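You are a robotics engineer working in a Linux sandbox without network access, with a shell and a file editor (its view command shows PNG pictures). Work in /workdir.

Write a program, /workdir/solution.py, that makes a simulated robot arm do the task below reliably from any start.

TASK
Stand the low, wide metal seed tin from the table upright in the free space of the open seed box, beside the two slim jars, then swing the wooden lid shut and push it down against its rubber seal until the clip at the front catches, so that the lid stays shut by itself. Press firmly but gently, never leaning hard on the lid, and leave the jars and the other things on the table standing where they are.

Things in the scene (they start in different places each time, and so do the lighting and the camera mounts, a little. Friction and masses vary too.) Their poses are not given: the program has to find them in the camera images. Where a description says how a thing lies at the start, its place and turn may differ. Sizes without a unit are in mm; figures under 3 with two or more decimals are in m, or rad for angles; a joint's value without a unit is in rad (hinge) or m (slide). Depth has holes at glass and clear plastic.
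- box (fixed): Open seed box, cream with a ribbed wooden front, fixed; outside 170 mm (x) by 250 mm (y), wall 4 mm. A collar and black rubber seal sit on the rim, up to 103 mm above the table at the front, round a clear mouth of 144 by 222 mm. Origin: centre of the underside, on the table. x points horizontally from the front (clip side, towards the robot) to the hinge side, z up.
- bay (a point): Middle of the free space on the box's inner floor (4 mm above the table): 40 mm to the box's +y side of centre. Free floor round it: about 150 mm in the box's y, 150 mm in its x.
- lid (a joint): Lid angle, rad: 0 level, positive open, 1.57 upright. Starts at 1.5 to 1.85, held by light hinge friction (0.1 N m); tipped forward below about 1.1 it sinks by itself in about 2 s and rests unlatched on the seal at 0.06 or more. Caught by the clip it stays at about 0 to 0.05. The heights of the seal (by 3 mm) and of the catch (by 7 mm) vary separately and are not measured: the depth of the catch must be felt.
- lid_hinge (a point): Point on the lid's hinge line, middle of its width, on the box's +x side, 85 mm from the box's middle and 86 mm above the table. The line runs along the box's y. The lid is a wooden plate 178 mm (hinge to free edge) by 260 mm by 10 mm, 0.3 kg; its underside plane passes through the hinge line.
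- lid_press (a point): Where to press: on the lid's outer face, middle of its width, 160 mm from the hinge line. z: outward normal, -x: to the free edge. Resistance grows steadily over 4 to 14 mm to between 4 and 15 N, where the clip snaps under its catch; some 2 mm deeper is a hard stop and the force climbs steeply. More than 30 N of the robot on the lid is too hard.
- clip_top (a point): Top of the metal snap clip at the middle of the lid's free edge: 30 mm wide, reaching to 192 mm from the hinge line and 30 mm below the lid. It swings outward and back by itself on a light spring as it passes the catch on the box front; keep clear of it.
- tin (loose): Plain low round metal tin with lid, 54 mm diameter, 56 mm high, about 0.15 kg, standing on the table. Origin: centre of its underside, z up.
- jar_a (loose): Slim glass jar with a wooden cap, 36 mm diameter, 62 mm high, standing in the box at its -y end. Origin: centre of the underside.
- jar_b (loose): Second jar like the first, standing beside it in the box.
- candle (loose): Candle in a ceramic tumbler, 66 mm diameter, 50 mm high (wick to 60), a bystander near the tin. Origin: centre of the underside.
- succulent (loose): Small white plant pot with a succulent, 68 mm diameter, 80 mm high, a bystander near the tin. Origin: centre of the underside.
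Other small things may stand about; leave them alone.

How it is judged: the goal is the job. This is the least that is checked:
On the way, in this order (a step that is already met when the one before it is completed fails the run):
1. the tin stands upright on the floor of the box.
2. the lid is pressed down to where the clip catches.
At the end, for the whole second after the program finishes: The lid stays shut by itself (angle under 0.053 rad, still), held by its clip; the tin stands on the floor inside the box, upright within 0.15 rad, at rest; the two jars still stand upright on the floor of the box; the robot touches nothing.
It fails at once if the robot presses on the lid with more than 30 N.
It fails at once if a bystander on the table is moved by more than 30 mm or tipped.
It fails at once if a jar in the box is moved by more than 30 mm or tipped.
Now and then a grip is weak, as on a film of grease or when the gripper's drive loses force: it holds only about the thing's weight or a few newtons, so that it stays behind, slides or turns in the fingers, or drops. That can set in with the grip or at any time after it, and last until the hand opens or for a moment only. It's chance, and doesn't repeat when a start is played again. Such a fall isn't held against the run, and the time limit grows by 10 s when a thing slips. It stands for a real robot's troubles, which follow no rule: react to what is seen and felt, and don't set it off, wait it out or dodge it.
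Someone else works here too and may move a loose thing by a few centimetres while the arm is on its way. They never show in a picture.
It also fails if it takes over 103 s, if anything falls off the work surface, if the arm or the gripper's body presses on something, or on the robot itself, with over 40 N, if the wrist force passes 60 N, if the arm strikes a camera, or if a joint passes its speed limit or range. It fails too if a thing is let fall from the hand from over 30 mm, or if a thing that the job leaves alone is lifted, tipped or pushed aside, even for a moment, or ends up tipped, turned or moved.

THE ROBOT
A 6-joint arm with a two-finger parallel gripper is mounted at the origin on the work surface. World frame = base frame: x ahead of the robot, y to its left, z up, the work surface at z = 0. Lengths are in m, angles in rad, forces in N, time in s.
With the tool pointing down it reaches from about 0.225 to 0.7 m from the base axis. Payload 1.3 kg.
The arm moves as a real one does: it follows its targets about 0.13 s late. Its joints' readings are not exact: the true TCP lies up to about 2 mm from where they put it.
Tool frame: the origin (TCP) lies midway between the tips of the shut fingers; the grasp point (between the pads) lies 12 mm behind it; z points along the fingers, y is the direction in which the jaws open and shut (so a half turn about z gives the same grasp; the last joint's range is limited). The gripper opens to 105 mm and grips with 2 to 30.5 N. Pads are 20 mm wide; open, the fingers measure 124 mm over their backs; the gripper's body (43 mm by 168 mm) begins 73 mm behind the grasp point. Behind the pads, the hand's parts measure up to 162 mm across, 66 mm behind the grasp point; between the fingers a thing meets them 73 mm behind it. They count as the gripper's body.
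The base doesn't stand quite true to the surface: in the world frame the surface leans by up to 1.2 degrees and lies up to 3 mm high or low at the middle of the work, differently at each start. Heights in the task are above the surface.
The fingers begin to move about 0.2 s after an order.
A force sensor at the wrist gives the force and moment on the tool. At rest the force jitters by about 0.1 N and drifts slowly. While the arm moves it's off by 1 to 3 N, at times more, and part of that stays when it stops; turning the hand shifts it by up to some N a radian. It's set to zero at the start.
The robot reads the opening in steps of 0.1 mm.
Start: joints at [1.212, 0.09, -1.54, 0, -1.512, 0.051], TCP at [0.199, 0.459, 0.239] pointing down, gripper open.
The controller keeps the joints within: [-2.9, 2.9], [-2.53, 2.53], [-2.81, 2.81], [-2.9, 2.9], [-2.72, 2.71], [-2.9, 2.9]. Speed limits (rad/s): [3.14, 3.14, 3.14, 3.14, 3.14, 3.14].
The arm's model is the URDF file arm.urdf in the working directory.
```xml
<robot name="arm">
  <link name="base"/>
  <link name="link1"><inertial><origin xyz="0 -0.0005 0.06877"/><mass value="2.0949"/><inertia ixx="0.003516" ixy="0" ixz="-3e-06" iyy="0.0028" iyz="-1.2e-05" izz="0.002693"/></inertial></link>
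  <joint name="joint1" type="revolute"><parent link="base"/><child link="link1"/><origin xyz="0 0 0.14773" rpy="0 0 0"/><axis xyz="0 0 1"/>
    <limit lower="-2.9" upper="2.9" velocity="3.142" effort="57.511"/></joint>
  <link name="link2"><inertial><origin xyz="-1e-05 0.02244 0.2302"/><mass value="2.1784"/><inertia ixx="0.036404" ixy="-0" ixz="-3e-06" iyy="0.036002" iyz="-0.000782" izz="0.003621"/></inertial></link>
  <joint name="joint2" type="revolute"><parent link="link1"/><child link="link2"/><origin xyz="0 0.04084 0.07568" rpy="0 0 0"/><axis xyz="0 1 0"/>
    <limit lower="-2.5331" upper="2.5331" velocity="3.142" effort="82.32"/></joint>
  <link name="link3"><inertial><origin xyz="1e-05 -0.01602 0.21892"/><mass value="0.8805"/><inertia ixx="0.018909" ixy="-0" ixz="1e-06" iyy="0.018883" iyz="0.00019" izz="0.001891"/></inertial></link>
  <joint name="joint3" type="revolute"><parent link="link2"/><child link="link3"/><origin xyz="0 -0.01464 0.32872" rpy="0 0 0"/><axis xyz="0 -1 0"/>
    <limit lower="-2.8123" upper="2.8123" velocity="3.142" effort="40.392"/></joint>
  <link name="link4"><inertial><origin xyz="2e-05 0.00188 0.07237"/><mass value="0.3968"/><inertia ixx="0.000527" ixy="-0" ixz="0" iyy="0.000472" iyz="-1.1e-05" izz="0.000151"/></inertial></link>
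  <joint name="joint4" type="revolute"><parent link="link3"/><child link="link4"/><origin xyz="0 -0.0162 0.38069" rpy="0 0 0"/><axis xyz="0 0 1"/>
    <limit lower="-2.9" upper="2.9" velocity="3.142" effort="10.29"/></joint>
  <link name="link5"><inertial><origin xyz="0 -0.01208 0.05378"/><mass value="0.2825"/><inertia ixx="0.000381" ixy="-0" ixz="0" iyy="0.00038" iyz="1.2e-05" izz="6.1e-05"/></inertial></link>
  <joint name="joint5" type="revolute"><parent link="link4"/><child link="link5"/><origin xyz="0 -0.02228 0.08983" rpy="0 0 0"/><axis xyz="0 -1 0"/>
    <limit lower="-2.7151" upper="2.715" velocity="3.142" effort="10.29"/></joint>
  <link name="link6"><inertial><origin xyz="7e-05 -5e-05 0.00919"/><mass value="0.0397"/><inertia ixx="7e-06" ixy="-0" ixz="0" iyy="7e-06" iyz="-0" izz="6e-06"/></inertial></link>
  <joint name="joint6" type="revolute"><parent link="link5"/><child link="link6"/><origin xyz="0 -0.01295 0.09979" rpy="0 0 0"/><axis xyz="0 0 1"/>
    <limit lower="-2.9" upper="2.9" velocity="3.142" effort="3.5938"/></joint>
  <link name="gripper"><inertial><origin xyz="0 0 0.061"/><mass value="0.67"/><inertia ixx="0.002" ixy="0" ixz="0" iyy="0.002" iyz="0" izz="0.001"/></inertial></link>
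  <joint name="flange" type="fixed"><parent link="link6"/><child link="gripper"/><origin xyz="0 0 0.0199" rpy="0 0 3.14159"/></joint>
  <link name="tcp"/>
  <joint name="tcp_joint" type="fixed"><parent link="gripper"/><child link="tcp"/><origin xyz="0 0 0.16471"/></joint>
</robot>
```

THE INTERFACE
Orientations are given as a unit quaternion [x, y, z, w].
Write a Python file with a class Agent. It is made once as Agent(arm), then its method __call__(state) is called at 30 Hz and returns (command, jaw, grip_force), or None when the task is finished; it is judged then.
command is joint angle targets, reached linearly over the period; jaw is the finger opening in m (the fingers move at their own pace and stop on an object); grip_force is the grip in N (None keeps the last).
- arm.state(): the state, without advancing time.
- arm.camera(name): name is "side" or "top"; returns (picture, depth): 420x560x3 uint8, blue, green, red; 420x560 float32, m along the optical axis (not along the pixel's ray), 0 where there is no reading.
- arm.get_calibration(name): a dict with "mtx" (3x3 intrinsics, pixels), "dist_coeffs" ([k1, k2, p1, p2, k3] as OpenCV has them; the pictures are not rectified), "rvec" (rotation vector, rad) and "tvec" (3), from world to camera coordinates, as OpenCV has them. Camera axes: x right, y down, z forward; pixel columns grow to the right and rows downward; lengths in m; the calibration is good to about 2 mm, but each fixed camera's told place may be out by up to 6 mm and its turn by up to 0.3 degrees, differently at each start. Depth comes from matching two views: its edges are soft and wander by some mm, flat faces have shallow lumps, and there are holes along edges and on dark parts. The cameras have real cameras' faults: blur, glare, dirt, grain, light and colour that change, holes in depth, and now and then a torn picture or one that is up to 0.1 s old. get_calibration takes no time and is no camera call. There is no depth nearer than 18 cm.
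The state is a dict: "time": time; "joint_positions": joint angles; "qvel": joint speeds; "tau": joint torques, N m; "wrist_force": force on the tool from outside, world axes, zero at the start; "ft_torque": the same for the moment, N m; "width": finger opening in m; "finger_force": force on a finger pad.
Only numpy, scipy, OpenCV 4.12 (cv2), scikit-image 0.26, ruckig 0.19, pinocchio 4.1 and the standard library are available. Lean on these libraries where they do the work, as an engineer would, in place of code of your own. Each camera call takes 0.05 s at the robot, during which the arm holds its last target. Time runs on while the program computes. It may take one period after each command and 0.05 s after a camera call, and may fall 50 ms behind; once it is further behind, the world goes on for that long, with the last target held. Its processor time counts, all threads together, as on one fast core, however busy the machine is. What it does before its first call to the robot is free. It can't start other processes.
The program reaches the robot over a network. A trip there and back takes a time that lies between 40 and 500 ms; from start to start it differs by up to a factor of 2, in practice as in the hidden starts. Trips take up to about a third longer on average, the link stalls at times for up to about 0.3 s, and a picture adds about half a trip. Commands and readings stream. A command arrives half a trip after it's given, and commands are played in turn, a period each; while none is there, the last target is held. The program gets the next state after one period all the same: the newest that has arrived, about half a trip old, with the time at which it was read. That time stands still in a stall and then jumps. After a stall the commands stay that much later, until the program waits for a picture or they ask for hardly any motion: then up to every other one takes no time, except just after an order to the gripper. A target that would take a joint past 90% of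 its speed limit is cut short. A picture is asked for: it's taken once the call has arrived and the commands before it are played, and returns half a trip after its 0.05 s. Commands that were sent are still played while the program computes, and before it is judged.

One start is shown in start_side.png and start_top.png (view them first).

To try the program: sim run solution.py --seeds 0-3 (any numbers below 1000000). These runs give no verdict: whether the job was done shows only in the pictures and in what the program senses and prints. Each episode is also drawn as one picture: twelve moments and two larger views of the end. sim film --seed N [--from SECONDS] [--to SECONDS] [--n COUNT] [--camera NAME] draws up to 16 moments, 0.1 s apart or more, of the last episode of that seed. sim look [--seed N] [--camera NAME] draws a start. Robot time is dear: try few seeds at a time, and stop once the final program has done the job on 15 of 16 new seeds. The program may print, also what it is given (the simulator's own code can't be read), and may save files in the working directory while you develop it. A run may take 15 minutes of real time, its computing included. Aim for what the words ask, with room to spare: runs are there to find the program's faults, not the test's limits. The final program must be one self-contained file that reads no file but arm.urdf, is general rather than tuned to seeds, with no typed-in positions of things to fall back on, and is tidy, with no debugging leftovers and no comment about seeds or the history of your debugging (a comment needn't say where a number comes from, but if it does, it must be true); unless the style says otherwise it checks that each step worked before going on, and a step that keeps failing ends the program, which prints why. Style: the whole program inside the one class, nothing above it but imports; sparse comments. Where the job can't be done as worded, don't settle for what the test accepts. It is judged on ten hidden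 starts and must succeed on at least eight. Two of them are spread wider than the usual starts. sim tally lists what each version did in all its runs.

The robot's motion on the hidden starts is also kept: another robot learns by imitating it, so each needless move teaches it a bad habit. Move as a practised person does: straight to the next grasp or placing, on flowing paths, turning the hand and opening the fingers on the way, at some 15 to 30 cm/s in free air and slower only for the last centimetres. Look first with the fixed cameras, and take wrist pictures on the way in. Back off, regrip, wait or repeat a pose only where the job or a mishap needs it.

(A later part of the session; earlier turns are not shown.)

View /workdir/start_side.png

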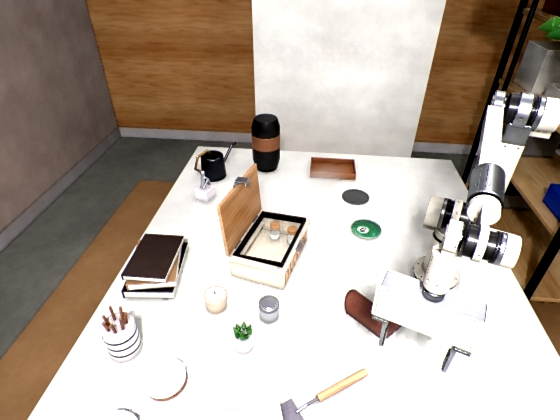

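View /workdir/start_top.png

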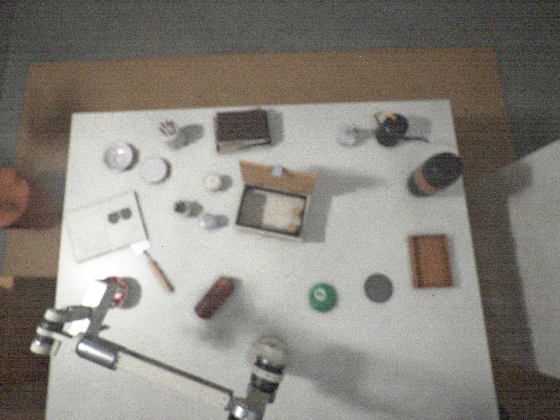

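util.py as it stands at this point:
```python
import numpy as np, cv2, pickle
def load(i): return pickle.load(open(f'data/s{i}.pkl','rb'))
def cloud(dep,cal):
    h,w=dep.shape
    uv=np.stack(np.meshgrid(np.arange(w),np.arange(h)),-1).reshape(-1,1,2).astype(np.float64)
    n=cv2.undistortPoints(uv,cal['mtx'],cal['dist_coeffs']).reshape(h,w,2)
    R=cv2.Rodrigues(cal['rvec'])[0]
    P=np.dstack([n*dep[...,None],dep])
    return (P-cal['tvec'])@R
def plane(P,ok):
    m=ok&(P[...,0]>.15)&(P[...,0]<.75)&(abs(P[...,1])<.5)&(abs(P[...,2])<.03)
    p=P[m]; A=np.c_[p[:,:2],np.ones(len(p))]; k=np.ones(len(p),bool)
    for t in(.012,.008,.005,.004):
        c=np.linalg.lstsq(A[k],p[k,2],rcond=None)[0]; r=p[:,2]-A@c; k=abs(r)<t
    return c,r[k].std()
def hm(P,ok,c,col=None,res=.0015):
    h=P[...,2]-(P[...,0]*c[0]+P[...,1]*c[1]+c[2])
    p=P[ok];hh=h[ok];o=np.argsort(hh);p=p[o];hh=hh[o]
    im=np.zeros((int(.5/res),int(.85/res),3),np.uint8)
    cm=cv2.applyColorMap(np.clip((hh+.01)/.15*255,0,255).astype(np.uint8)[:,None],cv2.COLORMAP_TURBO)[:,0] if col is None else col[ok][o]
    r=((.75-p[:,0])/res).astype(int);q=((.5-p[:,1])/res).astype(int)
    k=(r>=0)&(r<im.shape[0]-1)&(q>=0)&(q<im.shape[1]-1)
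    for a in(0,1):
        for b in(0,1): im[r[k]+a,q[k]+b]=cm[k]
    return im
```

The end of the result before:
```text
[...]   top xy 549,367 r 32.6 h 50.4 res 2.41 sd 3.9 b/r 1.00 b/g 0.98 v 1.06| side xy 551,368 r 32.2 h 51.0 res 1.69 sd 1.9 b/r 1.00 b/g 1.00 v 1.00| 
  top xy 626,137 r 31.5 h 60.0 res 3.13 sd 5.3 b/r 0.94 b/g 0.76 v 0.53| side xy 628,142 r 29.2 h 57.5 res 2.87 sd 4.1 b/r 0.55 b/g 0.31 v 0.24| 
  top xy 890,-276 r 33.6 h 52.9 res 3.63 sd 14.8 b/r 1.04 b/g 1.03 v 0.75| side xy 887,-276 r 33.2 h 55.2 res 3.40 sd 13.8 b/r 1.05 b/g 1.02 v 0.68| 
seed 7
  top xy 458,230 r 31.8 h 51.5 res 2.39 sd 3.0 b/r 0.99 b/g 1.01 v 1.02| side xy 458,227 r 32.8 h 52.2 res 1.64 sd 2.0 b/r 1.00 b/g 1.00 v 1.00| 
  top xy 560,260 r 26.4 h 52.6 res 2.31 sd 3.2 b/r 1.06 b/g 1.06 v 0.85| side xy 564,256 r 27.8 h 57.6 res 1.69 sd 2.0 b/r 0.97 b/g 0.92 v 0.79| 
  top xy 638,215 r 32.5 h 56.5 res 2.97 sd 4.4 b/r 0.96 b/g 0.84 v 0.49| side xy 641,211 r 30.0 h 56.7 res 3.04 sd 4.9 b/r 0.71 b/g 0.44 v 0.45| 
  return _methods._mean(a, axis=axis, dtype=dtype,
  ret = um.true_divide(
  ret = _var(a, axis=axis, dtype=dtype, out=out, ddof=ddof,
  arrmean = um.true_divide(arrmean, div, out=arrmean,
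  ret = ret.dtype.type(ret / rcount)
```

```bash
cd /workdir; cat > solution.py <<'E'
from collections import deque
from types import SimpleNamespace

import cv2
import numpy as np
import pinocchio as pin
from scipy import ndimage
from scipy.optimize import least_squares
from scipy.spatial.transform import Rotation


class Agent:
    """Stands the tin in the seed box, swings the lid shut and presses it until the clip catches.

    Positions are in the table frame (z = 0 on the measured surface).
    A hand pose is (x, y, z, yaw, pitch); at yaw 0 and pitch 0 the tool points down, jaws along y.
    """

    DT = 1 / 30
    TIN_R, TIN_H = 0.027, 0.056
    FLOOR, RIM = 0.004, 0.103
    HINGE_X, HINGE_Z = 0.085, 0.086
    LID_LENGTH, LID_THICK = 0.178, 0.010
    SPOT = (-0.012, 0.040)
    GRASP_Z, LOOK_Z, CARRY_Z = 0.030, 0.150, 0.158
    OPEN, RELEASE, GRIP = 0.092, 0.078, 25.0
    FAST, ACCEL = 0.28, 0.8

    class Failure(Exception):
        pass

    def __init__(self, arm):
        self.arm = arm
        self.model = pin.buildModelFromUrdf("arm.urdf")
        self.data = self.model.createData()
        self.tcp = self.model.getFrameId("tcp")
        self.rays, self.shift = {}, {}
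        self.history = deque(maxlen=30)
        self.jaw = self.OPEN
        self.job = self.run()

    def __call__(self, state):
        self.state = state
        self.history.append(state)
        try:
            next(self.job)
        except StopIteration:
            return None
        except self.Failure as why:
            print("Stopped:", why)
            return None
        return self.q.copy(), self.jaw, self.GRIP

    # ---- the job

    def run(self):
        self.q = np.array(self.state["joint_positions"])
        tin = self.survey()
        self.pose = self.measured_pose()
        yield from self.pick(tin)
        yield from self.place()
        yield from self.shut_lid()

    def pick(self, tin):
        yaw = self.grasp_yaw(tin)
        yield from self.move([[*tin.xy, self.LOOK_Z, yaw, 0]])
        yield from self.wait(0.1)
        self.look("side")
        new = self.find_tin(["side"], tin.xy, 0.1)
        print('relook', (new.xy - tin.xy).round(4))
        if np.linalg.norm(new.xy - tin.xy) > 0.006:
            tin = new
            yaw = self.grasp_yaw(tin)
        yield from self.move([[*tin.xy, 0.1, yaw, 0], [*tin.xy, 0.06, yaw, 0], [*tin.xy, self.GRASP_Z, yaw, 0]], speeds=[0.2, 0.2, 0.1])
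        self.jaw = 0.0
        yield from self.wait(1.0)

    def place(self):
        up = self.pose.copy()
        up[2] = self.CARRY_Z
        y = self.to_box(up[None, :3])[0, 1]
        way = [up, self.box_pose(self.SPOT[0], max(y * 0.8, 0.2), self.CARRY_Z), self.box_pose(*self.SPOT, self.CARRY_Z), self.box_pose(*self.SPOT, self.GRASP_Z + 0.014)]
        yield from self.move(way)
        yield from self.wait(0.3)
        yield from self.press(6, 0.025, 0.008)
        yield from self.wait(0.3)
        self.jaw = self.RELEASE
        yield from self.wait(0.6)

    def shut_lid(self):
        y = 0.05
        top = self.HINGE_Z + self.LID_LENGTH
        x, z = self.lid_point(self.box[3], self.LID_LENGTH)
        x += 0.028
        yield from self.move([self.box_pose(*self.SPOT, 0.12)])
        self.jaw = 0
        yield from self.move([self.box_pose(self.SPOT[0] + .02, y, top + 0.03), self.box_pose(x, y, top + 0.03), self.box_pose(x, y, z - 0.022)])
        self.look("side")
        way = []
        for a in np.linspace(1.45, 0.2, 12):
            x, z = self.lid_point(a, 0.158)
            way.append(self.box_pose(x + 0.01 * min(1, a / 0.6), y * np.clip((a - 0.3) / 0.8, 0, 1), z))
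        yield from self.move(way, speeds=[0.18] * 12)
        yield from self.wait(0.5)
        self.look("side")
        yield from self.press(20, 0.04, 0.005)
        yield from self.wait(0.5)
        yield from self.move([self.pose + [0, 0, 0.015, 0, 0], self.pose + [0, 0, 0.08, 0, 0]], speeds=[0.01, 0.2])
        yield from self.wait(0.3)
        self.look("side")
        self.look("top")

    def press(self, limit, depth, speed):
        zero = self.force(5)
        end = self.pose[2] - depth
        while self.pose[2] > end:
            load = (self.force() - zero)[2]
            if load > limit - 1:
                return
            self.command(self.pose - [0, 0, min(speed, (limit - load) / 3000) * self.DT, 0, 0])
            yield

    # ---- motion

    def force(self, samples=1):
        return np.mean([s["wrist_force"] for s in list(self.history)[-samples:]], axis=0)

    def wait(self, seconds):
        for _ in range(round(seconds / self.DT)):
            yield

    @staticmethod
    def orientation(yaw, pitch):
        return pin.rpy.rpyToMatrix(0.0, np.pi + pitch, yaw)

    def measured_pose(self):
        pin.framesForwardKinematics(self.model, self.data, np.array(self.state["joint_positions"]))
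        hand = self.table.actInv(self.data.oMf[self.tcp])
        across, along = hand.rotation[:, 1], hand.rotation[:, 2]
        yaw = np.arctan2(-across[0], across[1])
        pitch = np.arctan2(-along[:2] @ [np.cos(yaw), np.sin(yaw)], -along[2])
        return np.array([*hand.translation, yaw, pitch])

    def solve(self, pose, q):
        """Joint angles for a pose; near full stretch the tool leans outward to keep the elbow bent."""
        rotation = self.orientation(*pose[3:])
        wrist = pose[:3] - 0.284 * rotation[:, 2] - [0, 0, 0.223]
        excess = max(np.linalg.norm(wrist) - 0.765, 0.0)
        lean = 4.2 * excess**2 / (excess + 0.02)
        axis = np.array([pose[1], -pose[0], 0]) / np.hypot(*pose[:2])
        goal = self.table * pin.SE3(pin.exp3(lean * axis) @ rotation, pose[:3].copy())
        for _ in range(20):
            pin.framesForwardKinematics(self.model, self.data, q)
            error = pin.log6(self.data.oMf[self.tcp].actInv(goal)).vector
            if np.linalg.norm(error) < 1e-5:
                return q
            jac = pin.computeFrameJacobian(self.model, self.data, q, self.tcp)
            q = q + jac.T @ np.linalg.solve(jac @ jac.T + 1e-6 * np.eye(6), error)
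        raise self.Failure(f"cannot reach {pose[:3].round(3)}")

    def command(self, pose):
        q = self.solve(pose, self.q)
        if np.any(np.abs(q) > self.model.upperPositionLimit - 0.03):
            raise self.Failure("the move would take a joint out of its range")
        self.pose, self.q = pose, q

    def path(self, way, speeds=None, blend=0.05):
        """Dense poses through the waypoints with rounded corners, and the speed allowed at each."""
        scale = np.array([1, 1, 1, 0.2, 0.3])
        knots = np.array([self.pose, *way]) * scale
        speeds = speeds or [self.FAST] * len(way)
        legs = np.diff(knots, axis=0)
        lengths = np.linalg.norm(legs, axis=1) + 1e-9
        cuts = np.r_[0, np.minimum(blend, np.minimum(lengths[:-1], lengths[1:]) / 2), 0]
        units = legs / lengths[:, None]
        t = np.linspace(0, 1, 25)[:, None]
        points, caps = [], []
        for i, unit in enumerate(units):
            start, end = knots[i] + cuts[i] * unit, knots[i + 1] - cuts[i + 1] * unit
            points.append(start + t * (end - start))
            caps.append(np.full(len(t), speeds[i]))
            if i + 1 < len(units):
                out = knots[i + 1] + cuts[i + 1] * units[i + 1]
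                points.append((1 - t) ** 2 * end + 2 * t * (1 - t) * knots[i + 1] + t**2 * out)
                caps.append(np.linspace(speeds[i], speeds[i + 1], len(t)))
        points, caps = np.vstack(points), np.concatenate(caps)
        run = np.r_[0, np.cumsum(np.linalg.norm(np.diff(points, axis=0), axis=1))]
        s = np.linspace(0, run[-1] + 1e-6, int(run[-1] / 0.002) + 5)
        points = np.column_stack([np.interp(s, run, column) for column in points.T])
        bend = np.linalg.norm(np.gradient(np.gradient(points, s, axis=0), s, axis=0), axis=1)
        caps = np.minimum(np.interp(s, run, caps), np.sqrt(1.5 * self.ACCEL / (bend + 1e-9)))
        return s, points / scale, caps

    def trajectory(self, way, speeds=None, end_speed=0.0):
        s, points, v = self.path(way, speeds)
        v[0], v[-1] = 0.0, end_speed
        gain = 2 * self.ACCEL * s
        v2 = np.minimum.accumulate(v**2 - gain) + gain
        v2 = np.minimum.accumulate((v2 + gain)[::-1])[::-1] - gain
        v = np.sqrt(np.maximum(v2, 0))
        times = np.r_[0, np.cumsum(2 * np.diff(s) / (v[1:] + v[:-1]))]
        ticks = np.arange(-1, np.ceil(times[-1] / self.DT) + 2) * self.DT
        poses = np.column_stack([np.interp(ticks, times, column) for column in points.T])
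        return ndimage.uniform_filter1d(poses, 3, axis=0, mode="nearest")[1:]

    def move(self, way, speeds=None):
        for pose in self.trajectory(way, speeds):
            self.command(pose)
            yield

    # ---- geometry

    def to_box(self, points, box=None):
        x, y, yaw = (self.box if box is None else box)[:3]
        return (points - [x, y, 0]) @ pin.rpy.rpyToMatrix(0.0, 0.0, yaw)

    def box_pose(self, x, y, z):
        yaw = self.box[2]
        return np.array([*(pin.rpy.rpyToMatrix(0.0, 0.0, yaw) @ [x, y, z] + [*self.box[:2], 0]), yaw, 0])

    def lid_point(self, angle, radius):
        """Box x and z of a point on the lid's outer face."""
        c, s = np.cos(angle), np.sin(angle)
        return self.HINGE_X - radius * c + self.LID_THICK * s, self.HINGE_Z + radius * s + self.LID_THICK * c

    @staticmethod
    def solid_distance(*excess):
        """Signed distance to a solid, given how far points lie outside it along each of its axes."""
        excess = np.array(np.broadcast_arrays(*excess))
        return np.linalg.norm(np.maximum(excess, 0), axis=0) + np.minimum(excess.max(axis=0), 0)

    def box_distance(self, points, box):
        x, y, z = self.to_box(points, box).T
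        out = np.maximum(abs(x) - 0.085, abs(y) - 0.125)
        wall = self.solid_distance(abs(out + 0.003) - 0.001, z - self.HINGE_Z)
        collar = self.solid_distance(abs(out + 0.006) - 0.007, abs(z - 0.085 + 0.03 * x) - 0.007 + 0.03 * x)
        c, s = np.cos(box[3]), np.sin(box[3])
        x, z = x - self.HINGE_X, z - self.HINGE_Z
        lid = self.solid_distance(abs(z * s - x * c - 0.089) - 0.089, abs(y) - 0.13, abs(x * s + z * c - 0.005) - 0.005)
        return np.minimum(np.maximum(np.minimum(wall, collar), 0), abs(lid))

    def grasp_yaw(self, tin):
        points = self.obstacles
        d = np.linalg.norm(points[:, :2] - tin.xy, axis=1)
        points = points[(d > 0.04) & (d < 0.13)]
        best = []
        for yaw in self.box[2] + np.linspace(-1.6, 1.6, 33):
            x, y, z = self.to_box(points, (*tin.xy, yaw)).T
            fingers = self.solid_distance(abs(x) - 0.011, abs(y) - self.OPEN / 2 - 0.01)
            body = self.solid_distance(abs(x) - 0.022, abs(y) - 0.084, self.GRASP_Z + 0.078 - z)
            gaps = np.sort(np.r_[np.minimum(fingers, body), 1, 1, 1])
            best.append((min(gaps[2], 0.025) - 0.004 * abs(yaw - self.box[2]) - 0.002 * abs(yaw - self.pose[3]), yaw, gaps[2]))
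        print('yaw', max(best))
        return max(best)[1]

    # ---- perception

    def look(self, name):
        picture, depth = self.arm.camera(name)
        if name not in self.rays:
            cal = self.arm.get_calibration(name)
            pixels = np.indices(depth.shape)[::-1].reshape(2, -1).T.astype(np.float32)
            flat = cv2.undistortPoints(pixels[:, None].copy(), cal["mtx"], cal["dist_coeffs"])[:, 0]
            rotation = Rotation.from_rotvec(np.ravel(cal["rvec"])).as_matrix()
            rays, eye = np.c_[flat, np.ones(len(flat))] @ rotation, -np.ravel(cal["tvec"]) @ rotation
            self.planes[name] = self.fit_plane((eye + rays * depth.reshape(-1, 1))[depth.ravel() > 0])
            frame = self.plane_frame(self.planes[name])
            self.rays[name] = rays @ frame.rotation, (eye - frame.translation) @ frame.rotation
        rays, eye = self.rays[name]
        points = eye + rays * depth.reshape(-1, 1)
        keep = (depth.ravel() > 0) & (abs(points[:, 2] - 0.14) < 0.16) & (abs(points[:, 0] - 0.5) < 0.45) & (abs(points[:, 1]) < 0.7)
        smooth = cv2.medianBlur(depth, 3)
        firm = cv2.morphologyEx(smooth, cv2.MORPH_GRADIENT, np.ones((3, 3), np.uint8)) < 0.02
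        self.views[name] = SimpleNamespace(points=points[keep], colours=picture.reshape(-1, 3)[keep], firm=firm.ravel()[keep])

    @staticmethod
    def fit_plane(points):
        x, y, z = points.T
        points = points[(x > 0.15) & (x < 0.75) & (abs(y) < 0.5) & (abs(z) < 0.03)][::3]
        design, keep = np.c_[points[:, :2], np.ones(len(points))], slice(None)
        for band in (0.012, 0.008, 0.005, 0.005, 0.005):
            plane = np.linalg.lstsq(design[keep], points[keep, 2], rcond=None)[0]
            keep = abs(points[:, 2] - design @ plane) < band
        return plane

    @staticmethod
    def plane_frame(plane):
        return pin.SE3(pin.exp3(np.array([plane[1], -plane[0], 0])), np.array([0, 0, plane[2]]))

    @staticmethod
    def grid(points, cell):
        image = np.zeros((round(1 / cell), round(1.5 / cell)), np.float32)
        image[(points[:, 0] / cell).astype(int), ((points[:, 1] + 0.75) / cell).astype(int)] = 1
        return image

    def survey(self):
        self.planes, self.views = {}, {}
        for name in ("top", "side"):
            self.look(name)
        self.table = self.plane_frame(np.mean(list(self.planes.values()), axis=0))
        self.box = self.find_box()
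        tin = self.find_tin(["top", "side"], np.array([0.5, 0]), 1)
        print('box', self.box.round(4), 'tin', tin)
        return tin

    def find_box(self):
        cell, points = 0.005, self.views["top"].points
        rim = self.grid(points[(points[:, 2] > 0.07) & (points[:, 2] < 0.115)], cell)
        patch = np.c_[np.mgrid[-32:33, -32:33].reshape(2, -1).T * cell, np.zeros(65 * 65)]
        matches = []
        for yaw in np.arange(-1.2, 1.21, 0.08):
            x, y, _ = self.to_box(patch, (0, 0, yaw)).T
            out = np.maximum(abs(x) - 0.0785, abs(y) - 0.118).reshape(65, 65)
            ring, hollow = abs(out) < 0.007, out < -0.02
            _, score, _, (j, i) = cv2.minMaxLoc(cv2.filter2D(rim, -1, ring / ring.sum() - hollow / hollow.sum()))
            matches.append((score, (i + 0.5) * cell, (j + 0.5) * cell - 0.75, yaw))
        score, *box = max(matches)
        if score < 0.45:
            return None
        clouds = []
        for name in ("top", "side"):
            x, y, z = self.to_box(self.views[name].points, box).T
            clouds.append(self.views[name].points[(z > 0.015) & (x > -0.1) & (x < 0.16) & (abs(y) < 0.145)][::3])
        angle = min(np.arange(1.3, 2.0, 0.04), key=lambda a: np.minimum(self.box_distance(clouds[0], [*box, a]), 0.01).sum())

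        def misfit(p):
            apart = np.r_[p[4:], 0, 0]
            return np.r_[self.box_distance(clouds[0], p[:4] + apart), self.box_distance(clouds[1], p[:4] - apart)]

        fit = least_squares(misfit, [*box, angle, 0, 0], loss="cauchy", f_scale=0.003, x_scale=[1, 1, 10, 10, 1, 1], ftol=1e-4, max_nfev=15)
        self.shift = {"top": -fit.x[4:], "side": fit.x[4:]}
        return fit.x[:4]

    def find_tin(self, names, around, radius):
        cell, clouds = 0.004, {}
        for name in names:
            view = self.views[name]
            keep = (view.points[:, 2] > 0.012) & (np.linalg.norm(view.points[:, :2] - around, axis=1) < radius + 0.15)
            clouds[name] = view.points[keep] + [*self.shift[name], 0], view.colours[keep], view.firm[keep]
        solid = np.vstack([p[firm & (p[:, 2] > 0.035)] for p, _, firm in clouds.values()])
        self.obstacles = solid[(solid[:, 2] < 0.11) | (self.box_distance(solid, self.box) < 0.01)]
        tops = cv2.morphologyEx(self.grid(solid[abs(solid[:, 2] - 0.056) < 0.014], cell), cv2.MORPH_CLOSE, np.ones((2, 2)))
        r = np.hypot(*np.mgrid[-11:12, -11:12]) * cell
        disc, ring = r < 0.022, (r > 0.036) & (r < 0.044)
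        match = cv2.filter2D(tops, -1, disc / disc.sum() - ring / ring.sum())
        match = cv2.GaussianBlur(match, (0, 0), 1.5)
        peaks = np.argwhere((match > 0.3) & (match == cv2.dilate(match, np.ones((9, 9)))))
        found = []
        for xy in (peaks + 0.5) * cell - [0, 0.75]:
            if np.linalg.norm(xy - around) > radius:
                continue
            fits = []
            for p, colours, _ in clouds.values():
                d = np.linalg.norm(p[:, :2] - xy, axis=1)
                near, top = p[(d < 0.042) & (p[:, 2] < 0.1)], (d < 0.018) & (abs(p[:, 2] - 0.06) < 0.03)
                if len(near) < 40 or top.sum() < 8:
                    continue
                fit = least_squares(lambda c: self.solid_distance(np.linalg.norm(near[:, :2] - c[:2], axis=1) - c[2], near[:, 2] - c[3]),
                                    [*xy, self.TIN_R, self.TIN_H], loss="cauchy", f_scale=0.002, ftol=1e-3, max_nfev=10)
                b, g, red = np.median(colours[top], axis=0)
                fits.append([*fit.x, np.minimum(abs(fit.fun), 0.006).mean(), (2 * g - b - red) / (g + 1)])
            if fits:
                x, y, size, height, rough, green = np.mean(fits, axis=0)
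                cost = ((size - 0.0275) / 0.002) ** 2 + ((height - 0.0565) / 0.0018) ** 2 + (max(rough - 0.0021, 0) / 0.0003) ** 2 + (max(green - 0.1, 0) / 0.08) ** 2
                found.append(SimpleNamespace(xy=np.array([x, y]), cost=cost, fit=np.round(np.array([size, height, rough, green]) * 1e3, 1)))
        self.found = found
        return min(found, key=lambda f: f.cost, default=None)
E
sed -i 's/        self.pose = self.measured_pose()\n//' solution.py
cat > offl.py <<'E'
from util import *
import time,sys
from solution import Agent
class Arm:
    def __init__(s,d,k=0): s.d=d;s.k=k
    def camera(s,n): return s.d[n][s.k]
    def get_calibration(s,n): return s.d[n+'_cal']
if __name__=='__main__':
  cv2.setNumThreads(1)
  for i in range(8):
   for k in range(2):
    d=load(i);a=Agent(Arm(d,k));a.state=d['st'];t=time.process_time();tin=a.survey();print(' t',time.process_time()-t,a.shift['side'].round(4))
    print('   ',[(f.xy.round(2).tolist(),round(float(f.cost),1),f.fit.tolist()) for f in sorted(a.found,key=lambda f:f.cost)[1:3]],len(a.found))
    a.pose=a.measured_pose();a.grasp_yaw(tin)
    n=a.find_tin(['side'],tin.xy,.15);print('   side only',(n.xy-tin.xy).round(4),sorted(round(float(f.cost),1) for f in a.found))
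  print(a.pose)
E
OMP_NUM_THREADS=1 python offl.py
```

```text
box [ 0.461  -0.1026 -0.3509  1.7808] tin namespace(xy=array([0.5087536 , 0.15809782]), cost=np.float64(0.03025569337936451), fit=array([ 27.2,  56.3,   2. , -29.9]))
 t 0.32136381999999997 [0.0032 0.0003]
    [([0.52, 0.32], 12.8, [31.9, 51.4, 2.0, 10.8]), ([0.63, 0.15], 24.1, [30.1, 58.1, 2.8, 424.8])] 10
yaw (np.float64(0.021742729752234097), np.float64(-0.35091225059507725), np.float64(0.07086421084235303))
   side only [-0.0013  0.0003] [0.8, 60.2]
box [ 0.4598 -0.102  -0.3396  1.7577] tin namespace(xy=array([0.50781268, 0.15802709]), cost=np.float64(0.012276695424848591), fit=array([ 27.5,  56.7,   2. , -26.7]))
 t 0.3129057300000001 [ 0.0066 -0.0005]
    [([0.52, 0.32], 10.9, [31.4, 51.7, 2.1, 10.9]), ([0.85, -0.33], 32.3, [31.8, 54.9, 3.7, 15.3])] 14
yaw (np.float64(0.021720154430009436), np.float64(-0.3396239165051028), np.float64(0.07408617742259661))
   side only [ 0.0024 -0.0016] [0.5, 13.2]
box [ 0.5125 -0.0768  0.2641  1.6691] tin namespace(xy=array([0.46667535, 0.13944811]), cost=np.float64(1.2836969982152309), fit=array([25.6, 55.7,  2.2, 52. ]))
 t 0.29433364000000006 [-0.0038  0.0055]
    [([0.52, 0.34], 16.6, [31.4, 50.1, 2.0, 27.7]), ([0.88, -0.26], 23.1, [28.8, 54.5, 3.5, 17.9])] 14
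yaw (np.float64(0.0201124475647602), np.float64(0.06413318298091364), np.float64(0.025377980733571347))
   side only [-0.0031  0.0011] [4.8, 6.7]
box [ 0.5129 -0.0774  0.2683  1.6646] tin namespace(xy=array([0.46747533, 0.13926961]), cost=np.float64(0.18792730487685302), fit=array([26.7, 56.7,  2.1, 55.4]))
 t 0.2760351299999999 [-0.0032  0.0049]
    [([0.52, 0.34], 12.2, [31.1, 51.1, 2.1, 24.9]), ([0.62, 0.15], 32.6, [30.4, 57.1, 2.9, 479.4])] 11
yaw (np.float64(0.02050419010072301), np.float64(0.2682577069506107), np.float64(0.026025126893477725))
   side only [-0.0031 -0.0001] [3.2]
box [ 0.4361 -0.2806 -0.2876  1.5444] tin namespace(xy=array([0.57045674, 0.34294827]), cost=np.float64(1.492553502467389), fit=array([ 28.4,  58.5,   1.9, -26.2]))
 t 0.277264089 [-0.0013 -0.0029]
    [([0.51, 0.21], 16.2, [32.2, 50.6, 2.0, 29.4]), ([0.89, -0.32], 37.2, [32.0, 55.5, 3.8, -24.8])] 10
yaw (np.float64(0.021615987721060832), np.float64(-0.28758944669524816), np.float64(0.059489773463681984))
   side only [-0.0004 -0.0017] [1.4, 13.1, 59.0]
box [ 0.4349 -0.2804 -0.2988  1.5529] tin namespace(xy=array([0.57197109, 0.34261432]), cost=np.float64(0.07736848475488436), fit=array([ 27.9,  56.2,   2. , -26.1]))
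 t 0.28531799000000024 [-0.0002 -0.0037]
    [([0.51, 0.21], 14.9, [31.9, 50.8, 2.1, 29.4]), ([0.63, 0.22], 49.7, [30.9, 58.2, 2.9, 603.8])] 12
yaw (np.float64(0.02163842607183645), np.float64(-0.29881235132196104), np.float64(0.0595544173036782))
   side only [-0.0017 -0.0029] [0.3, 14.8, 93.2]
box [ 0.5459 -0.1085  0.0258  1.583 ] tin namespace(xy=array([0.64613431, 0.29397524]), cost=np.float64(0.741027969851836), fit=array([26.1, 57.4,  1.9, 11.2]))
 t 0.2812157599999998 [ 0.0001 -0.002 ]
    [([0.52, 0.38], 13.3, [31.7, 51.1, 2.0, 42.8]), ([0.45, 0.21], 37.4, [30.1, 58.9, 3.0, 504.2])] 13
yaw (np.float64(0.02098911804646815), np.float64(0.025751574196137664), np.float64(0.09094388360370473))
   side only [-0.0008 -0.0003] [0.4]
box [ 0.5412 -0.1083 -0.0048  1.5987] tin namespace(xy=array([0.64746787, 0.29530959]), cost=np.float64(0.047431333718681), fit=array([27.5, 56.1,  2. ,  9.6]))
 t 0.2981518999999997 [ 0.0004 -0.0022]
    [([0.52, 0.38], 13.6, [30.9, 50.6, 1.9, 37.7]), ([0.89, -0.35], 28.2, [31.3, 53.2, 3.5, 11.5])] 12
yaw (np.float64(0.02105019928213034), np.float64(-0.004789679436878878), np.float64(0.09518566824609688))
   side only [-0.0028 -0.0025] [0.1]
box [ 0.4776 -0.044  -0.298   1.5729] tin namespace(xy=array([0.51475865, 0.32198373]), cost=np.float64(0.31869904869114163), fit=array([ 28.6,  56.4,   1.9, -17.6]))
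 t 0.30484411999999983 [-0.0016  0.0008]
    [([0.67, 0.25], 11.9, [31.1, 51.3, 2.2, 137.6]), ([0.53, 0.21], 26.7, [30.0, 57.7, 2.9, 435.0])] 14
yaw (np.float64(0.0214366756262558), np.float64(-0.39797301481539615), np.float64(0.025278827637892354))
   side only [-0.0021 -0.0006] [0.1, 11.2]
box [ 0.4744 -0.0432 -0.3161  1.5874] tin namespace(xy=array([0.51543518, 0.32053248]), cost=np.float64(0.31707923056229514), fit=array([ 27.7,  55.6,   2.2, -14.2]))
 t 0.3059535299999996 [-0.0001 -0.0007]
    [([0.67, 0.25], 18.0, [31.2, 49.7, 2.3, 134.4]), ([0.83, -0.34], 24.8, [28.1, 53.8, 3.5, 57.4])] 14
yaw (np.float64(0.0216728527149351), np.float64(-0.3160598975990229), np.float64(0.0253445762725891))
   side only [-0.0009 -0.0025] [0.0, 19.5]
box [ 0.5364 -0.1043 -0.1669  1.542 ] tin namespace(xy=array([0.56555872, 0.13934457]), cost=np.float64(0.13368653633017374), fit=array([27.6, 55.9,  2.1, -5.2]))
 t 0.3027209100000001 [-0.0016  0.0012]
    [([0.52, 0.39], 11.5, [32.1, 52.0, 2.0, 9.4]), ([0.55, -0.19], 25.6, [26.3, 63.8, 3.0, 44.4])] 13
yaw (np.float64(0.02137478887587572), np.float64(-0.1669154391498153), np.float64(0.039987992879209636))
   side only [-0.003   0.0005] [0.0]
box [ 0.5334 -0.1054 -0.1591  1.5271] tin namespace(xy=array([0.56394736, 0.13984501]), cost=np.float64(0.983791679389053), fit=array([27.2, 58.3,  2.1, -5.1]))
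 t 0.2911070800000002 [0.0025 0.0001]
    [([0.52, 0.39], 7.8, [31.4, 52.9, 2.0, 7.1]), ([0.42, 0.23], 32.4, [30.9, 57.8, 3.0, 466.1])] 13
yaw (np.float64(0.021359106809583556), np.float64(-0.15907177350996837), np.float64(0.04264705074024205))
   side only [ 0.0021 -0.0009] [3.3]
box [ 0.4103 -0.2422 -0.1047  1.6343] tin namespace(xy=array([0.53082165, 0.26070478]), cost=np.float64(0.36206498123092173), fit=array([ 28.7,  56.6,   2.1, -51.9]))
 t 0.2839686600000002 [-0.0005 -0.0042]
    [([0.55, 0.37], 15.1, [31.9, 50.7, 2.0, 8.6]), ([0.89, -0.27], 31.6, [32.8, 54.0, 3.5, -22.7])] 11
yaw (np.float64(0.020050123657056336), np.float64(-0.7046810939649553), np.float64(0.026751125408673415))
   side only [ 0.0002 -0.0019] [0.0, 12.3]
box [ 0.4095 -0.243  -0.1061  1.6314] tin namespace(xy=array([0.53158594, 0.26017913]), cost=np.float64(0.8746120056424957), fit=array([ 29. ,  55.5,   2. , -50.4]))
 t 0.2987803600000003 [ 0.0001 -0.0041]
    [([0.55, 0.37], 11.7, [31.5, 51.5, 2.0, 5.8]), ([0.89, -0.27], 31.4, [30.8, 55.5, 3.7, -16.9])] 13
yaw (np.float64(0.019652937988634857), np.float64(-0.906088283652222), np.float64(0.02867164937313323))
   side only [-0.0002 -0.0028] [1.6, 11.3, 85.4]
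box [ 0.5262 -0.0044 -0.1989  1.8061] tin namespace(xy=array([0.56230618, 0.25824855]), cost=np.float64(0.6907589581590625), fit=array([26.9, 55.1,  1.9, 69.8]))
 t 0.2930238100000002 [-0.0022  0.0004]
    [([0.46, 0.23], 9.9, [31.2, 51.9, 1.9, 26.9]), ([0.84, -0.32], 28.2, [29.9, 57.4, 3.6, 83.9])] 12
yaw (np.float64(0.021438608619927583), np.float64(-0.19894695141766872), np.float64(0.043484124311647165))
   side only [-0.0002 -0.0011] [0.5, 6.5, 56.0]
box [ 0.5209 -0.0044 -0.2519  1.8095] tin namespace(xy=array([0.56229687, 0.25795955]), cost=np.float64(0.2225455454589941), fit=array([26.6, 56.5,  1.8, 71.6]))
 t 0.29961113999999966 [-0.0025 -0.001 ]
    [([0.46, 0.23], 7.9, [31.6, 53.1, 1.9, 27.0]), ([0.84, -0.32], 37.9, [31.5, 52.9, 3.7, 57.0])] 11
yaw (np.float64(0.02154447955389469), np.float64(-0.2518752527339592), np.float64(0.04532883210838795))
   side only [-0.0024 -0.0022] [0.8, 4.4, 68.9]
[ 0.20132498  0.462524    0.23453022 -1.97963548 -0.01933733]
```

```bash
cd /workdir; python - <<'E'
s=open('solution.py').read()
s=s.replace("rpyToMatrix(0.0, np.pi + pitch, yaw)","rpyToMatrix(np.pi, pitch, yaw)").replace("np.arctan2(-across[0], across[1])","np.arctan2(across[0], -across[1])")
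s=s.replace("[::3])\n        angle","[::2])\n        angle").replace("ftol=1e-4, max_nfev=15","ftol=1e-5, max_nfev=30")
s=s.replace("self.grid(solid[abs(solid[:, 2] - 0.056) < 0.014], cell)","self.grid(np.vstack([p[abs(p[:, 2] - 0.057) < 0.012] for p, _, _ in clouds.values()]), cell)")
s=s.replace("np.minimum(np.maximum(np.minimum(wall, collar), 0), abs(lid))","np.minimum(abs(np.minimum(wall, collar)), abs(lid))")
s=s.replace("        self.shift = {\"top\"","        print('nfev',fit.nfev)\n        self.shift = {\"top\"")
open('solution.py','w').write(s)
E
OMP_NUM_THREADS=1 python offl.py | grep -v '^yaw' | cut -c1-130
cat > wrap.py <<'E'

import pickle as _pk, os as _os
_Base = Agent
class _Arm:
    def __init__(s, arm): s.a=arm; s.pics=[]
    def camera(s,n):
        r=s.a.camera(n); s.pics.append((n,s.a.state()['time'],r)); return r
    def get_calibration(s,n): return s.a.get_calibration(n)
    def state(s): return s.a.state()
class Agent(_Base):
    def __init__(s, arm):
        super().__init__(_Arm(arm)); s.log=[]
    def __call__(s, st):
        try: r=super().__call__(st)
        except Exception:
            import traceback; print(traceback.format_exc()); r=None
        if hasattr(s,'pose'):
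            g=s.job; names=[]
            while g is not None and hasattr(g,'gi_code'): names.append(g.gi_code.co_name); g=g.gi_yieldfrom
            s.log.append(dict(st,cmd=s.pose.copy(),q=s.q.copy(),meas=s.measured_pose(),jaw=s.jaw,ph='/'.join(names[1:])))
        if r is None:
            cal={n:s.arm.get_calibration(n) for n in('top','side')}
            key='%06d'%(int(abs(cal['side']['tvec'][0])*1e8)%1000000)
            _pk.dump(dict(log=s.log,pics=s.arm.pics,cal=cal,box=getattr(s,'box',None)),open(f'data/r{key}.pkl','wb')); print('KEY',key)
        return r
E
cat > go.sh <<'E'
cd /workdir; cat solution.py ${2:-/dev/null} wrap.py > dev.py; sim run dev.py --seeds $1
E
```

```text
nfev 16
box [ 0.4615 -0.1009 -0.3545  1.7803] tin namespace(xy=array([0.50872838, 0.15801078]), cost=np.float64(0.029240484102301414), fit
 t 0.32980887 [0.0041 0.0022]
    [([0.52, 0.32], 13.4, [32.2, 51.4, 2.0, 16.1]), ([0.85, -0.33], 26.1, [33.1, 55.1, 3.4, 12.2])] 12
   side only [-0.0004  0.0017] [0.5, 79.5]
nfev 17
box [ 0.4624 -0.1016 -0.3451  1.7776] tin namespace(xy=array([0.50779813, 0.15787816]), cost=np.float64(0.013812047800598738), fit
 t 0.33369535000000006 [0.0034 0.0022]
    [([0.52, 0.32], 13.2, [32.3, 51.6, 2.1, 16.2]), ([0.85, -0.33], 32.7, [32.3, 54.9, 3.6, 13.6])] 15
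   side only [-0.0009  0.0009] [0.4, 74.7]
nfev 12
box [ 0.512  -0.0769  0.2601  1.6701] tin namespace(xy=array([0.46667712, 0.13944623]), cost=np.float64(1.2852177938513352), fit=a
 t 0.31210198 [-0.0035  0.0054]
    [([0.52, 0.34], 17.2, [31.7, 50.0, 2.1, 28.9]), ([0.25, 0.53], 19.5, [31.1, 52.8, 3.1, -3291.8])] 15
   side only [-0.0027  0.0007] [4.2]
nfev 12
box [ 0.513  -0.0769  0.269   1.6632] tin namespace(xy=array([0.46750886, 0.13911847]), cost=np.float64(0.15011302951133357), fit=
 t 0.3378621099999999 [-0.0035  0.0054]
    [([0.52, 0.34], 12.4, [31.1, 51.1, 2.1, 24.9]), ([0.62, 0.15], 32.8, [30.1, 57.2, 3.0, 479.1])] 16
   side only [-0.0034  0.0003] [2.9]
nfev 26
box [ 0.4349 -0.2804 -0.2689  1.5457] tin namespace(xy=array([0.57031925, 0.34247867]), cost=np.float64(1.4787735354382112), fit=a
 t 0.3251671589999998 [-0.003  -0.0026]
    [([0.51, 0.21], 16.1, [32.2, 50.6, 2.0, 26.2]), ([0.89, -0.32], 35.7, [31.2, 55.9, 3.8, -27.9])] 14
   side only [-0.0017 -0.0021] [1.0, 13.7, 105.6]
nfev 15
box [ 0.4352 -0.2797 -0.3017  1.5518] tin namespace(xy=array([0.57148074, 0.34181365]), cost=np.float64(0.01538679212909333), fit=
 t 0.2809271500000001 [ 0.0003 -0.003 ]
    [([0.51, 0.21], 14.7, [31.8, 50.8, 2.1, 39.7]), ([0.89, -0.32], 51.5, [31.2, 61.7, 4.0, -45.1])] 12
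   side only [-0.0007 -0.0016] [0.3, 14.9, 93.9]
nfev 19
box [ 0.5411 -0.1078 -0.013   1.5882] tin namespace(xy=array([0.64615107, 0.29378671]), cost=np.float64(0.6788896828729283), fit=a
 t 0.3238583300000002 [-0.0002 -0.0014]
    [([0.52, 0.38], 13.5, [31.7, 51.1, 2.0, 37.7]), ([0.45, 0.21], 44.9, [30.3, 58.8, 3.0, 556.4])] 15
   side only [-0.0009 -0.0003] [0.2]
nfev 26
box [ 5.3950e-01 -1.0790e-01  1.3000e-03  1.6116e+00] tin namespace(xy=array([0.64747156, 0.29530717]), cost=np.float64(0.04760048
 t 0.3485427099999998 [ 0.0003 -0.0015]
    [([0.52, 0.38], 13.4, [30.8, 50.6, 1.9, 44.2]), ([0.89, -0.35], 29.7, [31.6, 53.4, 3.5, 18.1])] 16
   side only [-0.0029 -0.0019] [0.1]
nfev 16
box [ 0.4779 -0.0434 -0.2981  1.5717] tin namespace(xy=array([0.51478802, 0.32195658]), cost=np.float64(0.4241120124439913), fit=a
 t 0.3528994500000002 [-0.0013  0.0017]
    [([0.67, 0.25], 12.0, [31.1, 51.3, 2.2, 137.6]), ([0.83, -0.34], 29.0, [29.3, 52.9, 3.6, 70.2])] 18
   side only [-0.0018 -0.0005] [0.1, 71.7]
nfev 11
box [ 0.4742 -0.042  -0.3211  1.5873] tin namespace(xy=array([0.51543019, 0.32027421]), cost=np.float64(0.3657694856321051), fit=a
 t 0.3301615 [0.0007 0.0005]
    [([0.67, 0.25], 19.0, [31.5, 49.7, 2.3, 137.8]), ([0.83, -0.34], 27.4, [30.0, 53.5, 3.5, 54.7])] 17
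   side only [ 0.0001 -0.0014] [0.0, 59.1]
nfev 28
box [ 0.5351 -0.1038 -0.1666  1.5517] tin namespace(xy=array([0.56557309, 0.13926646]), cost=np.float64(0.16624952528798548), fit=
 t 0.3500693499999996 [-0.0022  0.0017]
    [([0.52, 0.39], 11.6, [32.1, 52.0, 2.0, 9.4]), ([0.42, 0.23], 30.4, [30.7, 56.8, 2.9, 458.6])] 14
   side only [-0.0036  0.0005] [0.0]
nfev 13
box [ 0.5331 -0.1038 -0.159   1.5317] tin namespace(xy=array([0.56399341, 0.13965454]), cost=np.float64(1.0839597830368204), fit=a
 t 0.3349843400000001 [0.0028 0.0015]
    [([0.51, 0.39], 6.5, [30.8, 53.0, 1.8, 7.1]), ([0.42, 0.23], 32.6, [30.9, 57.7, 3.0, 466.6])] 16
   side only [0.0023 0.0007] [3.3]
nfev 7
box [ 0.4105 -0.2417 -0.1034  1.6333] tin namespace(xy=array([0.53040527, 0.26024346]), cost=np.float64(0.11750954245193995), fit=
 t 0.29758567000000014 [-0.0005 -0.0035]
    [([0.55, 0.37], 15.2, [31.9, 50.7, 2.0, 8.6]), ([0.89, -0.28], 31.8, [33.2, 54.1, 3.5, -19.3])] 13
   side only [ 0.0006 -0.0007] [0.0, 12.3]
nfev 10
box [ 0.4095 -0.2426 -0.1059  1.6314] tin namespace(xy=array([0.53149935, 0.2600523 ]), cost=np.float64(0.8811058645908527), fit=a
 t 0.3206386100000005 [ 0.0002 -0.0036]
    [([0.55, 0.37], 11.7, [31.5, 51.5, 2.0, 2.9]), ([0.89, -0.28], 32.7, [31.6, 55.6, 3.7, -35.9])] 16
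   side only [-0.     -0.0023] [1.7, 11.3]
nfev 10
box [ 0.5264 -0.0041 -0.2004  1.8048] tin namespace(xy=array([0.56238979, 0.25808016]), cost=np.float64(0.6685515271143709), fit=a
 t 0.29074713000000063 [-0.002   0.0012]
    [([0.46, 0.23], 9.7, [31.1, 51.9, 1.9, 24.3]), ([0.84, -0.32], 30.4, [31.2, 57.3, 3.7, 77.6])] 10
   side only [ 0.     -0.0003] [0.5, 10.2, 92.4]
nfev 19
box [ 0.5214 -0.0019 -0.251   1.8105] tin namespace(xy=array([0.56266706, 0.2582295 ]), cost=np.float64(0.07344578418271624), fit=
 t 0.3189544290000006 [-0.0021  0.0013]
    [([0.46, 0.23], 7.9, [31.7, 53.1, 1.9, 27.0]), ([0.84, -0.32], 38.7, [31.5, 53.2, 3.8, 55.0])] 11
   side only [-0.0023 -0.0003] [0.8, 4.7, 87.1]
[0.20132498 0.462524   0.23453022 1.16195718 0.01933733]
```

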